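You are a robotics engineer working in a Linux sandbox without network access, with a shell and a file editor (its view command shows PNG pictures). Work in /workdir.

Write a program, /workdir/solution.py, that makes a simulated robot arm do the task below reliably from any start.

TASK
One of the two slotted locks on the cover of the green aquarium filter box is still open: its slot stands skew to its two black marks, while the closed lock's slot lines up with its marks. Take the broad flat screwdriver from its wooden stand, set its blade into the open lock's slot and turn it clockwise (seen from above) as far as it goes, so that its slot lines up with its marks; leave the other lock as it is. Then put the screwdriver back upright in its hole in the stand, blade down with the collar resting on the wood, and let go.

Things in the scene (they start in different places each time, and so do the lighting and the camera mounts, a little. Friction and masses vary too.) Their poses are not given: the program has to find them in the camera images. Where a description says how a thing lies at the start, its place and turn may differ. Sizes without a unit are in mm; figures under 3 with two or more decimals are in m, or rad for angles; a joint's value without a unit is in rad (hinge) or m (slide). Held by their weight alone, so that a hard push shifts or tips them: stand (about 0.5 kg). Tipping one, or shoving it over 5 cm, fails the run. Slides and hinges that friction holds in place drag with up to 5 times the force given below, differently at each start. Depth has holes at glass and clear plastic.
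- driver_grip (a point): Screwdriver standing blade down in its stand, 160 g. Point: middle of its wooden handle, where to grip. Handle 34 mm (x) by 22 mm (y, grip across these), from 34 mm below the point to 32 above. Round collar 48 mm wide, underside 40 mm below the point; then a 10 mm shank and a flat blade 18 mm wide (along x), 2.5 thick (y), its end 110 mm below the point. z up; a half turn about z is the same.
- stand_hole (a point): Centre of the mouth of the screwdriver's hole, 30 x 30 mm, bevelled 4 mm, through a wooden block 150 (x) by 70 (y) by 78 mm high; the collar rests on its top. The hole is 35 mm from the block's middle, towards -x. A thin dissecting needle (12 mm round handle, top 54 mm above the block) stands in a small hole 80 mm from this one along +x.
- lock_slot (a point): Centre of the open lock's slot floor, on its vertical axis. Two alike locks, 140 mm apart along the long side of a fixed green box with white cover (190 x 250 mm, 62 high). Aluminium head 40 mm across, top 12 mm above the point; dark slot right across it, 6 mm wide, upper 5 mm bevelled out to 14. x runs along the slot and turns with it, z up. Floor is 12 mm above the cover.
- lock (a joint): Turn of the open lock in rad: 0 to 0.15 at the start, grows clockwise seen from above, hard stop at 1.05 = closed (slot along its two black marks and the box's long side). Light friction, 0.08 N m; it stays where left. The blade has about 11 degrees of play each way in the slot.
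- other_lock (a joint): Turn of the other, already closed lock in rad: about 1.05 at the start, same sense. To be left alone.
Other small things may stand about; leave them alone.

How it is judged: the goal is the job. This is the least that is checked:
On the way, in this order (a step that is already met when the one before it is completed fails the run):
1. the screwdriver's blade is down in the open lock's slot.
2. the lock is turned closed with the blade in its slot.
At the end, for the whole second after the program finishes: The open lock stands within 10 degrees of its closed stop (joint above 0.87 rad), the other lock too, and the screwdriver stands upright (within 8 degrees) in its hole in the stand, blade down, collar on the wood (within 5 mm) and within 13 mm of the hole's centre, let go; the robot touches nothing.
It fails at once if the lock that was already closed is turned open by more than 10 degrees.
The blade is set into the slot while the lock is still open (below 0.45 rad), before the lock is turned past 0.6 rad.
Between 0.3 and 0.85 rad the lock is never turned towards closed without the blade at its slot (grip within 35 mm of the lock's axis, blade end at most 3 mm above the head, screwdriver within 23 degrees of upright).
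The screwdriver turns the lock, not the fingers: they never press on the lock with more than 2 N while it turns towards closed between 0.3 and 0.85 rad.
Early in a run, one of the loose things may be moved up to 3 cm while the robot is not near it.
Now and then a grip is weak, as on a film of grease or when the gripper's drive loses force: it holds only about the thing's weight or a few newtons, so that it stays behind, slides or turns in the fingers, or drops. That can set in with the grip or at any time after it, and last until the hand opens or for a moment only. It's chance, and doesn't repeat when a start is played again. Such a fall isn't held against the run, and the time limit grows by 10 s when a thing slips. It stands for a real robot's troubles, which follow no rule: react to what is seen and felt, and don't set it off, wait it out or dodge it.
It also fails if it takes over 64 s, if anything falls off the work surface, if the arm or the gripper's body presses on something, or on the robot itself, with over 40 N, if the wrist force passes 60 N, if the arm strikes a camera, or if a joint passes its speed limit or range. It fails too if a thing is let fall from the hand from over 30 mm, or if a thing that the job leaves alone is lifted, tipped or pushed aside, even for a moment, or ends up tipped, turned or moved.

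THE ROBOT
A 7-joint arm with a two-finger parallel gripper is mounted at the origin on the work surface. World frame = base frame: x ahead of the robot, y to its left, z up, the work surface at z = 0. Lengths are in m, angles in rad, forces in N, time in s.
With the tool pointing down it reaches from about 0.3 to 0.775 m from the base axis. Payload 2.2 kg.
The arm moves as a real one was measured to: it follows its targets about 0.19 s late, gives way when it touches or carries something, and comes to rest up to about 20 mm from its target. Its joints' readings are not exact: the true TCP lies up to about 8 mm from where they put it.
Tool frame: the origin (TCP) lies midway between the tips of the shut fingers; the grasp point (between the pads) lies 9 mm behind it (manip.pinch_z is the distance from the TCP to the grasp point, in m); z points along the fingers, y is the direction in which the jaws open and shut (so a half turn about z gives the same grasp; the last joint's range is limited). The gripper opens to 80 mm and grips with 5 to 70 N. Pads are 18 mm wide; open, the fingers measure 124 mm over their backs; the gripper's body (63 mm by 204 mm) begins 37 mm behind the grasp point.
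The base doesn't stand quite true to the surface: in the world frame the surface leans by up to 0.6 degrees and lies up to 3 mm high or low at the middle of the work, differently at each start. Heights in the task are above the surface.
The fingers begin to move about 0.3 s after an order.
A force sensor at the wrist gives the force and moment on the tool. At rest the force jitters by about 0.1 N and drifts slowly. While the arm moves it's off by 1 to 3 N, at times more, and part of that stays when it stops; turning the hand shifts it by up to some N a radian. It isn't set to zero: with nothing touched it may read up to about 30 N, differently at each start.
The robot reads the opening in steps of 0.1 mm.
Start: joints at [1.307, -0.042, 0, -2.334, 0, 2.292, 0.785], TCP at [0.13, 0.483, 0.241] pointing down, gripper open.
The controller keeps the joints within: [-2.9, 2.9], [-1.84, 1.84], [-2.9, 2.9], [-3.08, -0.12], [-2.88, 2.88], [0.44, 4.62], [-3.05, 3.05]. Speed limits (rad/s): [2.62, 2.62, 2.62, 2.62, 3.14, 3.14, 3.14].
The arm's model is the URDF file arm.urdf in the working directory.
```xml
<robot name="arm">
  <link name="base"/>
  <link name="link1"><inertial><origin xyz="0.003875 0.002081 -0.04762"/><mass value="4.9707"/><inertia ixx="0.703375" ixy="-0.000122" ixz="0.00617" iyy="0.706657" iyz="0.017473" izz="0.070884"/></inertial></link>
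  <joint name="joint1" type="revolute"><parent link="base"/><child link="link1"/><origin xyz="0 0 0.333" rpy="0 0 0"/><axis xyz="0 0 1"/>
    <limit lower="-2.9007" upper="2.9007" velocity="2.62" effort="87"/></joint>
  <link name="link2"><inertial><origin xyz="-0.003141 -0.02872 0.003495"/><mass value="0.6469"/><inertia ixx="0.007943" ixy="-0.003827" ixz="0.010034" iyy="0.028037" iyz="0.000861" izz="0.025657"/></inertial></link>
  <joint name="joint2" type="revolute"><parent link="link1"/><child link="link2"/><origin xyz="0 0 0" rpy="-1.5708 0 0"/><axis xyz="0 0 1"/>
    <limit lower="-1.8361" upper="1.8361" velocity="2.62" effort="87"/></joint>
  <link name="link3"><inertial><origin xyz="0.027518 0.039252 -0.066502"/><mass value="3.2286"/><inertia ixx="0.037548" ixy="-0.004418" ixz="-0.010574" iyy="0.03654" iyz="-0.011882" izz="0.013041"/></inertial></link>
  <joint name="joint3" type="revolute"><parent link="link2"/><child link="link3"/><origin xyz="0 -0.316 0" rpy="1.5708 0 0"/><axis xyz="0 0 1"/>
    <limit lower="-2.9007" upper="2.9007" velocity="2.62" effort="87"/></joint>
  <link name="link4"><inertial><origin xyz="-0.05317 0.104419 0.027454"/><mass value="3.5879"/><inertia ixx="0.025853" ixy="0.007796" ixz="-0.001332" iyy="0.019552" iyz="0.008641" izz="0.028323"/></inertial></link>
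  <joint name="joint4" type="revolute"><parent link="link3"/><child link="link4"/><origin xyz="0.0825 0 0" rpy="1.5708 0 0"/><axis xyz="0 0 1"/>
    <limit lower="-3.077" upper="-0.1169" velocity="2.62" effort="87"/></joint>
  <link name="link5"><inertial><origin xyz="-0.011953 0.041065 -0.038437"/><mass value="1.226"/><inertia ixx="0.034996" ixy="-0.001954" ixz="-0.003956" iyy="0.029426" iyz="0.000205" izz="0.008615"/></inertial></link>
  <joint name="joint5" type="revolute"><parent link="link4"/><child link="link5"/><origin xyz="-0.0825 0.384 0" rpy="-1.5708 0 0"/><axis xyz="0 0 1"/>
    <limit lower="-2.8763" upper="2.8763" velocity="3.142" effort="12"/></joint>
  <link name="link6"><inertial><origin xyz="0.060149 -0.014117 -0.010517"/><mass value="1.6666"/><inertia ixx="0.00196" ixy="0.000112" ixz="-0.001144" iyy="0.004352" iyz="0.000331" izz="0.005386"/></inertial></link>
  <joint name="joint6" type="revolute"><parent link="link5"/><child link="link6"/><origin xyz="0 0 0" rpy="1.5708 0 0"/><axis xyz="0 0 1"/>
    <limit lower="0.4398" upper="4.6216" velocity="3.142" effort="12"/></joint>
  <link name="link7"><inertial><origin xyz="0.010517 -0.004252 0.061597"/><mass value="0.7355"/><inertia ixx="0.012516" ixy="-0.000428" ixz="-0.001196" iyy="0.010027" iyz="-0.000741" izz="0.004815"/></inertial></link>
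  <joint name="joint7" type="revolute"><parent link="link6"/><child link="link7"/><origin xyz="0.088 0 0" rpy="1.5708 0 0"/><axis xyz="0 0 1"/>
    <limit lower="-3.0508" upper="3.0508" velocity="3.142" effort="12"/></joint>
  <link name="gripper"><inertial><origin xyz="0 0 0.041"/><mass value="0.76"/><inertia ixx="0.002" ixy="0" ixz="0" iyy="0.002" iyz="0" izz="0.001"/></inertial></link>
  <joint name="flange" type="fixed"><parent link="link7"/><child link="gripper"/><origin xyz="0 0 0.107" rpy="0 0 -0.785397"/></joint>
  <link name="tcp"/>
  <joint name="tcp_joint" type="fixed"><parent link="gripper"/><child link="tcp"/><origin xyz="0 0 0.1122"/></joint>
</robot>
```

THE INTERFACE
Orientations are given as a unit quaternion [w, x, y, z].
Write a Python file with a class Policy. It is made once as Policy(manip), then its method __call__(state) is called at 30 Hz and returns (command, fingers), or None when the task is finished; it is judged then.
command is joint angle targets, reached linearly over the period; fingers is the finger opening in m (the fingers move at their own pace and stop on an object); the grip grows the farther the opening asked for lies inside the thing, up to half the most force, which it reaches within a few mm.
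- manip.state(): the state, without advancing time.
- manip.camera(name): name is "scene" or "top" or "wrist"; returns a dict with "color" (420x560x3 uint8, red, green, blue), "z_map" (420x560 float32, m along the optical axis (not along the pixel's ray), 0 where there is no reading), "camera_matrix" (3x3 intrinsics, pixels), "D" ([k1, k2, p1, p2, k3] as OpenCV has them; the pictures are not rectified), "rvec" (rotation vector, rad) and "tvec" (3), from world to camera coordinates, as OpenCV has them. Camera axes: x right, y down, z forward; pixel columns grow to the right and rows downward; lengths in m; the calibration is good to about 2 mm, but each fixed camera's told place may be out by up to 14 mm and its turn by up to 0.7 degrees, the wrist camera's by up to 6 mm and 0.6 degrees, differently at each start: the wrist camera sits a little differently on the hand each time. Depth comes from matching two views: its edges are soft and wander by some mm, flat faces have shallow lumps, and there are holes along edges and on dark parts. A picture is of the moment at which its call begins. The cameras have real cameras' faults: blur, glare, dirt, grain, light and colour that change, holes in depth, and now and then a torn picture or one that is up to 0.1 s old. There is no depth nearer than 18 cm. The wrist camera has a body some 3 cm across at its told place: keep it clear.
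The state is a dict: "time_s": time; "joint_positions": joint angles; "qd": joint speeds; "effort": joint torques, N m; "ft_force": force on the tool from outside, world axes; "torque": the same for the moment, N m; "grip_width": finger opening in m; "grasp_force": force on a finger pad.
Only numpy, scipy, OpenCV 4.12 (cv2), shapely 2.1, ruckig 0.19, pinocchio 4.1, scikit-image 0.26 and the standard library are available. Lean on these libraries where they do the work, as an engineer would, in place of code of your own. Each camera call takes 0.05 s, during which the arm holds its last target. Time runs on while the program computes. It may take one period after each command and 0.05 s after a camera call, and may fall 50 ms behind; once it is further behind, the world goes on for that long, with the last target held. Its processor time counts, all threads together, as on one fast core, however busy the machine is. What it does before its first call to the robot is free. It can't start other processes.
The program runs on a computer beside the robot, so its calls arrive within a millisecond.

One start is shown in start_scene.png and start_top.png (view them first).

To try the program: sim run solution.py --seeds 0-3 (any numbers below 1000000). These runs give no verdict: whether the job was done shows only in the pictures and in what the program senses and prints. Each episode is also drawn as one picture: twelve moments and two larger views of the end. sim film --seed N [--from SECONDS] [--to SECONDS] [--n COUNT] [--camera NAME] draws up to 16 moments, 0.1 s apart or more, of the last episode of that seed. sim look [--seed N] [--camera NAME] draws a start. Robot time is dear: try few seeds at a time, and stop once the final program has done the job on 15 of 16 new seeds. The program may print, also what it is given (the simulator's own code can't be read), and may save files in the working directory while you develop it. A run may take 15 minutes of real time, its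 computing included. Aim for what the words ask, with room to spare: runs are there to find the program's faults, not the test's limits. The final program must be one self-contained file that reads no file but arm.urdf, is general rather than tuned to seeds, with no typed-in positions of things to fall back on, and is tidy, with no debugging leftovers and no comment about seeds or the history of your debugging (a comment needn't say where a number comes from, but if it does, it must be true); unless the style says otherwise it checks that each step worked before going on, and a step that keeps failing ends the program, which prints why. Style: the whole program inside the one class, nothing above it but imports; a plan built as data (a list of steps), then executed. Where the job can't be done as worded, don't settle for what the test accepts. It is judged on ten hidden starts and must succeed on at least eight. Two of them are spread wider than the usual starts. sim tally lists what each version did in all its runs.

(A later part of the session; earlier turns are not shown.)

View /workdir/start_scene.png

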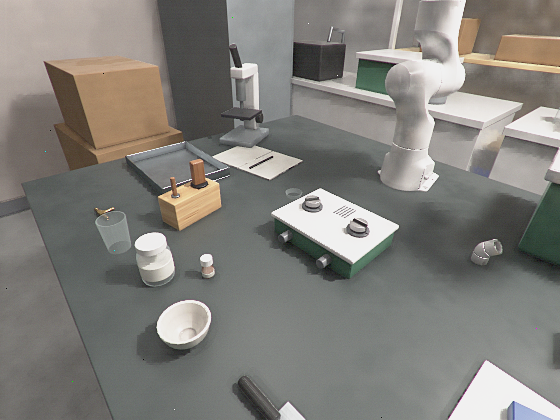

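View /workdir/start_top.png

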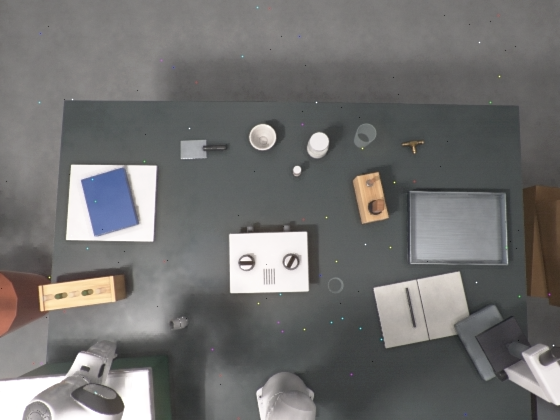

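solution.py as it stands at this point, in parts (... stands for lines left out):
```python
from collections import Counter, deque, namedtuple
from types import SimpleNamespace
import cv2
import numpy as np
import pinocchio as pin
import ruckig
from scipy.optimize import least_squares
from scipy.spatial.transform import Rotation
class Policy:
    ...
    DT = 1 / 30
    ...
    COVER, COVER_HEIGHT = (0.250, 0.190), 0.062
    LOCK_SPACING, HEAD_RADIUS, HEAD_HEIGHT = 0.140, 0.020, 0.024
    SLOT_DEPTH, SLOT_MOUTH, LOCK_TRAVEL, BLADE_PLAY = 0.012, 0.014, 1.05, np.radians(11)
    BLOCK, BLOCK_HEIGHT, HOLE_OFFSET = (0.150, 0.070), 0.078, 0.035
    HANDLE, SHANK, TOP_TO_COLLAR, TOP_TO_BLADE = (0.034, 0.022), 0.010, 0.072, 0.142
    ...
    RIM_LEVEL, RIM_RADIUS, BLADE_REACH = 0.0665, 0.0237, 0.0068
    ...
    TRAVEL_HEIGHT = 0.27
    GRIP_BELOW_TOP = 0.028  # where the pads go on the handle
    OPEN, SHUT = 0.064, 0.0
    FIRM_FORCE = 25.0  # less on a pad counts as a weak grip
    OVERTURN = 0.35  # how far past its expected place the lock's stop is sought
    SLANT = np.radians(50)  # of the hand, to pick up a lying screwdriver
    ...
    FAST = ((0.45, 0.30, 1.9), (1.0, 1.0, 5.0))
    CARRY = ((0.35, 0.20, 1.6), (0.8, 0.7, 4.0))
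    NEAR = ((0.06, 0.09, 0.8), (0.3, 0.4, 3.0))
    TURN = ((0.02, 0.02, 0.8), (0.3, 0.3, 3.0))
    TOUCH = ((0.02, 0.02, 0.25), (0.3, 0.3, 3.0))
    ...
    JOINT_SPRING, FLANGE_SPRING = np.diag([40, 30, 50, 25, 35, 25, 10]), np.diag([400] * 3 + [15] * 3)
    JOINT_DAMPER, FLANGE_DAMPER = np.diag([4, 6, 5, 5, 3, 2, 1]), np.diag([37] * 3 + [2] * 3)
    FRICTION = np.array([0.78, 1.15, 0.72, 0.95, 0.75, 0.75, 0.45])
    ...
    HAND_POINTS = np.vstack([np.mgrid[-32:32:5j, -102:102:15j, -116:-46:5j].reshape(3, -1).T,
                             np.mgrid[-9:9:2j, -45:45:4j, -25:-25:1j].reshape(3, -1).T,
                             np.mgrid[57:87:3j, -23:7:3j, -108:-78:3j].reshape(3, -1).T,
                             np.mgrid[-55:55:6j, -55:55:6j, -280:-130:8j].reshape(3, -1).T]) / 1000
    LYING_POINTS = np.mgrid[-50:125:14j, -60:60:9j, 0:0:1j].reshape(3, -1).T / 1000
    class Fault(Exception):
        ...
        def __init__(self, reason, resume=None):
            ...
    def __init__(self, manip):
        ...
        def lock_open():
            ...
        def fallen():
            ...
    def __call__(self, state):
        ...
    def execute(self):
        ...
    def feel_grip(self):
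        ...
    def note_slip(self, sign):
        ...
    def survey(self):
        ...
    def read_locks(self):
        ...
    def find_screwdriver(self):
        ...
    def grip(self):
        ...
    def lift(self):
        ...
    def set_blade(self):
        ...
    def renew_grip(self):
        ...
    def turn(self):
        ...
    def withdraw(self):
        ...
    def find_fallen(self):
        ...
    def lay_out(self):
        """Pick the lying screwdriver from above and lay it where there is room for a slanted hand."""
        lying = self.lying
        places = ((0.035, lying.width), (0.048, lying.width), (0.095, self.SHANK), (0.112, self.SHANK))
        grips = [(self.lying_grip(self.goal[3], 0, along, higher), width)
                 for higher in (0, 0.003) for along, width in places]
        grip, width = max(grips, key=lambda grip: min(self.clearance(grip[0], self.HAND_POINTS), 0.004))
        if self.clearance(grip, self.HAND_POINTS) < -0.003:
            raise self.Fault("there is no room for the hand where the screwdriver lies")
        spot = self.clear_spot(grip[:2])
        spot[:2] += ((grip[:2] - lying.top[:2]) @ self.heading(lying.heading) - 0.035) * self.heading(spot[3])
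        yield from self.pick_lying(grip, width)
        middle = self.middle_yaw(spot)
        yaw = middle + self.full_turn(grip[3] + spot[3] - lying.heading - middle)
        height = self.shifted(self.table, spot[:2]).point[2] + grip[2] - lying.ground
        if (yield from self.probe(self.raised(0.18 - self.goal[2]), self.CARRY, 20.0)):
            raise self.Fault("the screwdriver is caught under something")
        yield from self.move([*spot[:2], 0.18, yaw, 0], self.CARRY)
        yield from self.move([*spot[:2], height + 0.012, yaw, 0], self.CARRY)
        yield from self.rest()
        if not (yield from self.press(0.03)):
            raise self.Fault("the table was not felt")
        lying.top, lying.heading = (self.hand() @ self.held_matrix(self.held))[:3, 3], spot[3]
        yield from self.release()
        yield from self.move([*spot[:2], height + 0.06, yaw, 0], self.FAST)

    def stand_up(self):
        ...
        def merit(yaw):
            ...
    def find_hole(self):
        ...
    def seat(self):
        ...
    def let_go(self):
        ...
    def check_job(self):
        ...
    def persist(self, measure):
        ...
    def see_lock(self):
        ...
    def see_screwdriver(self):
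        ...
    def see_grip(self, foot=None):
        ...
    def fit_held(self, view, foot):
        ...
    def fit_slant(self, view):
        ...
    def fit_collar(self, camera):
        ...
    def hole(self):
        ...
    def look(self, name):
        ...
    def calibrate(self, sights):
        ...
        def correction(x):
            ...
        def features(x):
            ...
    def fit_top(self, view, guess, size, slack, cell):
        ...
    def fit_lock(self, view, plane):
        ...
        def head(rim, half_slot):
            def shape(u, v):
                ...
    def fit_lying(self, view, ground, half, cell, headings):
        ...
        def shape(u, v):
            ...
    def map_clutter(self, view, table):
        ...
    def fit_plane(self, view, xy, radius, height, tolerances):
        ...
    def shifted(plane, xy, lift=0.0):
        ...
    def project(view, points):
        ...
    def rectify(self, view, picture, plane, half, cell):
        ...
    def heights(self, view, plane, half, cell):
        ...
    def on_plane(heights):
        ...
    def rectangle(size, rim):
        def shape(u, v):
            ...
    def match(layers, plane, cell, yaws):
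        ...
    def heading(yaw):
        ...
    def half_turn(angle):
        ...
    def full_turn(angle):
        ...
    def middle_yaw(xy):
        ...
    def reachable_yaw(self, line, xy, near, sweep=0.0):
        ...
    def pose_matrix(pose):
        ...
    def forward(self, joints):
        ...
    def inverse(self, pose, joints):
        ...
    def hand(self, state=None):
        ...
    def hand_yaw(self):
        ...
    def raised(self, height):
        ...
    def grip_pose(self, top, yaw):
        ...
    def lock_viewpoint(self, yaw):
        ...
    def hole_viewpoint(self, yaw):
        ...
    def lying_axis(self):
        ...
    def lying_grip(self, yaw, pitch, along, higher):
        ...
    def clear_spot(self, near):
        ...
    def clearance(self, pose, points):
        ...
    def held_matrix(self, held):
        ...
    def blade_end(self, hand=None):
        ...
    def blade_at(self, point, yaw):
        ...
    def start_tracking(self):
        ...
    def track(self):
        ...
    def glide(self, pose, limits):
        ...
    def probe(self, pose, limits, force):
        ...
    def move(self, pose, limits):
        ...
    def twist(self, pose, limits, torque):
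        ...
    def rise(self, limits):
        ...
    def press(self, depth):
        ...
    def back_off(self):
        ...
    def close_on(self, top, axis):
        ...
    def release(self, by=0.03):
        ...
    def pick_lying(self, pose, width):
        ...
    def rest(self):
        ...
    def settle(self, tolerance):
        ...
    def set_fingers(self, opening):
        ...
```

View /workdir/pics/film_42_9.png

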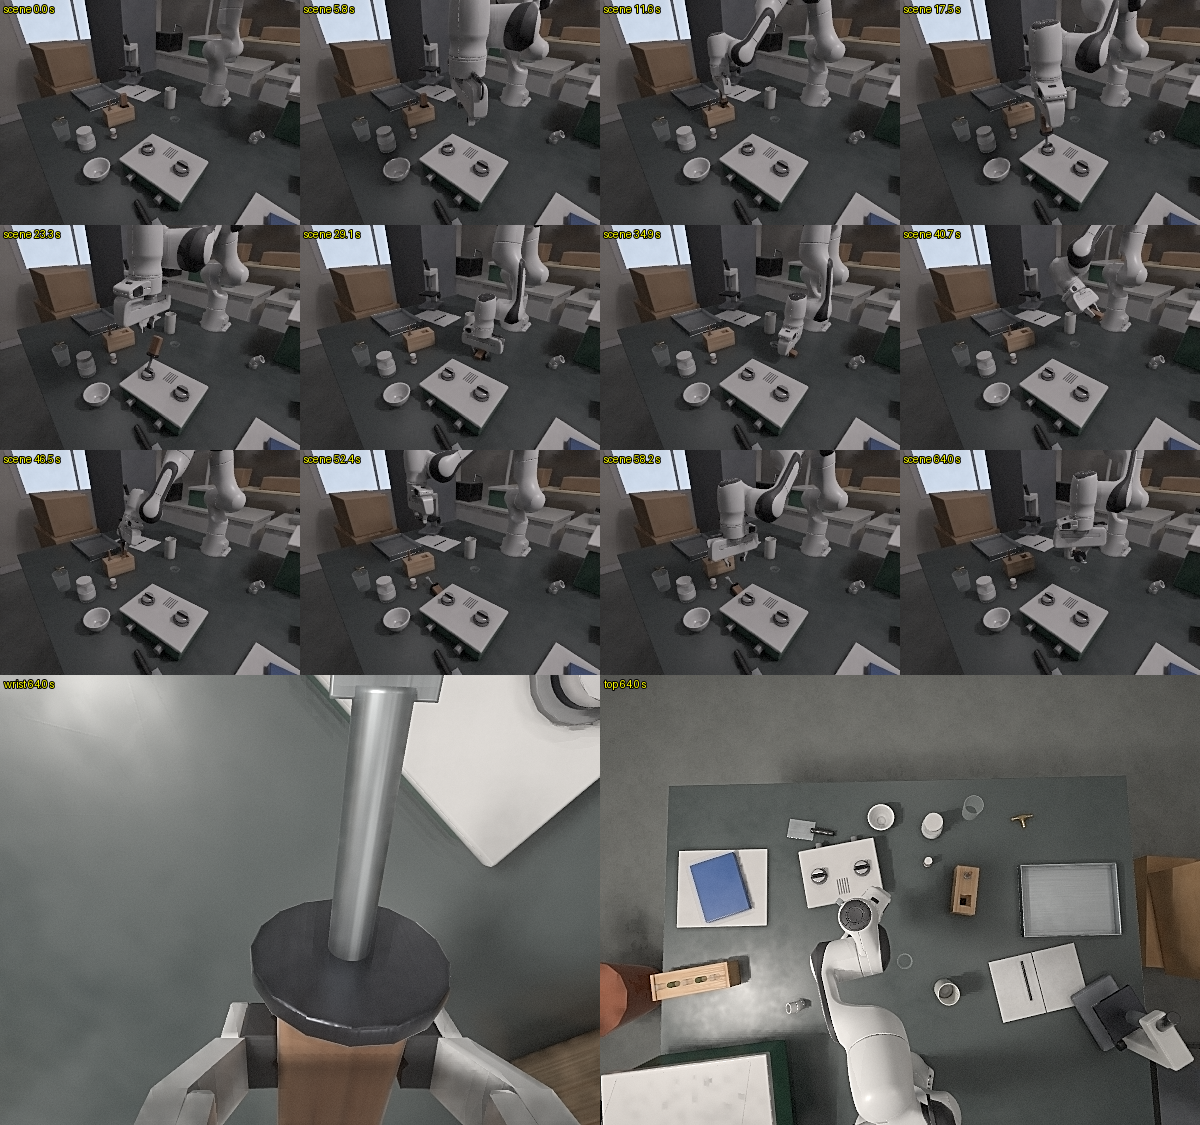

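```bash
cd /workdir && cat ed.py mk.sh fault.py && python3 - <<'E'
s=open('solution.py').read()
old="""        lying.top, lying.heading = (self.hand() @ self.held_matrix(self.held))[:3, 3], spot[3]
        yield from self.release()
"""
new="""        # On the bare table it rests on its collar and the handle's top end, however it lay before.
        if width > self.SHANK:
            lying.width = min(self.HANDLE, key=lambda side: abs(side - self.held_width))
        top_height = (sum(self.HANDLE) - lying.width) / 2
        top = (self.hand() @ self.held_matrix(self.held))[:2, 3]
        lying.top, lying.heading = self.shifted(self.table, top, top_height).point, spot[3]
        lying.slope = np.arctan((self.RIM_RADIUS - top_height) / self.TOP_TO_COLLAR)
        yield from self.release()
"""
assert s.count(old)==1
open('solution.py','w').write(s.replace(old,new))
E
tail -5 devf.py; grep -n "FAULTS\b" devf.py | head
```

```text
s=open('solution.py').read()
def rep(a,b):
    global s
    assert s.count(a)>=1,a
    s=s.replace(a,b)
def between(a,b,new):
    global s
    i=s.index(a);j=s.index(b,i);s=s[:i]+new+s[j:]
def save(): open('solution.py','w').write(s)
mk () 
{ 
    cat solution.py devtail.py > devf.py;
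    sed "s/__CASES__/$1/" fault.py >> devf.py
}


_Q = Policy
class Policy(_Q):
    CASES = __CASES__
    def hook(s,n):
        c=s.CASES.get(s.tag)
        if c and n==c[0] and not hasattr(s,'t0'): s.t0=s.state['time_s']+c[1]; s.on=True
    def __call__(s,st):
        c=s.CASES.get(s.tag); act=hasattr(s,'t0') and s.on and s.t0<=st['time_s']<s.t0+c[2]
        if act and c[4] and st['grip_width']>.015: st=dict(st,grasp_force=35.0)
        r=_Q.__call__(s,st)
        if r is None or not act: return r
        if r[1]>.01: s.on=False; return r
        return r[0], c[3]
        if act and c[4] and st['grip_width']>.015: st=dict(st,grasp_force=35.0)
        r=_Q.__call__(s,st)
        if r is None or not act: return r
        if r[1]>.01: s.on=False; return r
        return r[0], c[3]
```

```bash
cd /workdir && C=$(grep "CASES = " devf.py | sed 's/.*CASES = //'); echo "$C"; . ./mk.sh; mk "$C"; sim run devf.py --seeds 9 2>&1 | tail -60
```

```text
{'580':('lift',.1,99,.0218,0),'694':('withdraw',0,99,.0218,0),'5011':('withdraw',.7,.3,.026,1)}
seed 9: ran (29.67 s)
  peaks (forces smoothed over 0.04 s; joint_speed as a share of its limit): {'wrist_N': 3.51, 'joint_speed': 0.69}
  printed:
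    tag 5011
    [  0.1] survey  [0.7, 0.8]
    [  5.5] read locks [0.6731 0.1228 0.0913] skew 0.985 closed 1.74 n [-0.0145  0.0084  0.9999] fix [-0.7915 -2.3774] [0.84, 0.63, 0.68, 0.83, 0.67, 0.72]
    [  7.8] find screwdriver h [ 0.5582 -0.2075  0.156 ] dyaw -0.13 off [ 1.454   0.5993 71.9992] [0.74, 0.82]
    [ 11.0] grip held [ 0.1476  0.     28.2906 12.0916] w 0.0219 f 34.9 []
    [ 13.1] lift  [(0, 0, 3, -8)]
    13.5 s, weak grip on the screwdriver: the fingers have lost force
    [ 18.7] set blade blade-head [ 1.8721 -0.1185 -9.4567] [0.64, (-1, 0, -1, 10), (-2, 0, -2, 33)]
    [ 21.3] renew grip  [(-3, 0, -1, 27)]
    [ 25.3] turn  [(-3, 0, -1, 24)]
    26.3 s, weak grip on the screwdriver: the fingers have lost force
    26.8 s, withdraw: the screwdriver is no longer in the hand
    28.1 s, find fallen: the screwdriver is not to be seen lying flat within reach
    28.4 s, find fallen: the screwdriver is not to be seen lying flat within reach
    Giving up: 'find fallen' failed 2 times.
seed 9 drawn, picture: /workdir/pics/film_43_9.png
1 run
```

View /workdir/pics/film_43_9.png

```bash
cd /workdir && sim film --seed 9 --from 25.8 --to 29.6 --n 12 --camera scene
```

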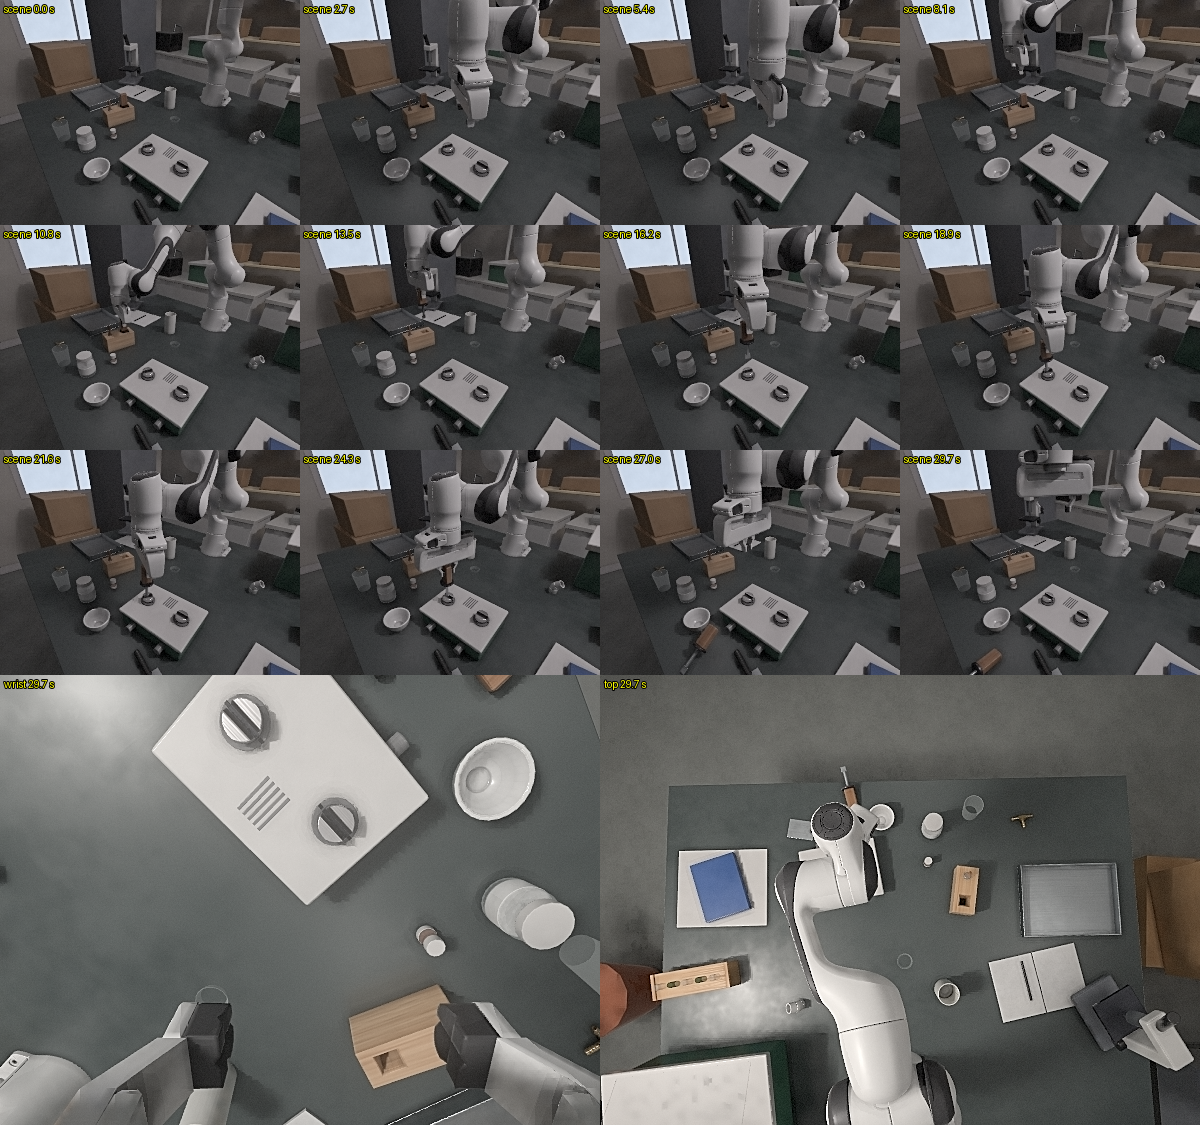

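```text
picture: /workdir/pics/part_4_9.png
```

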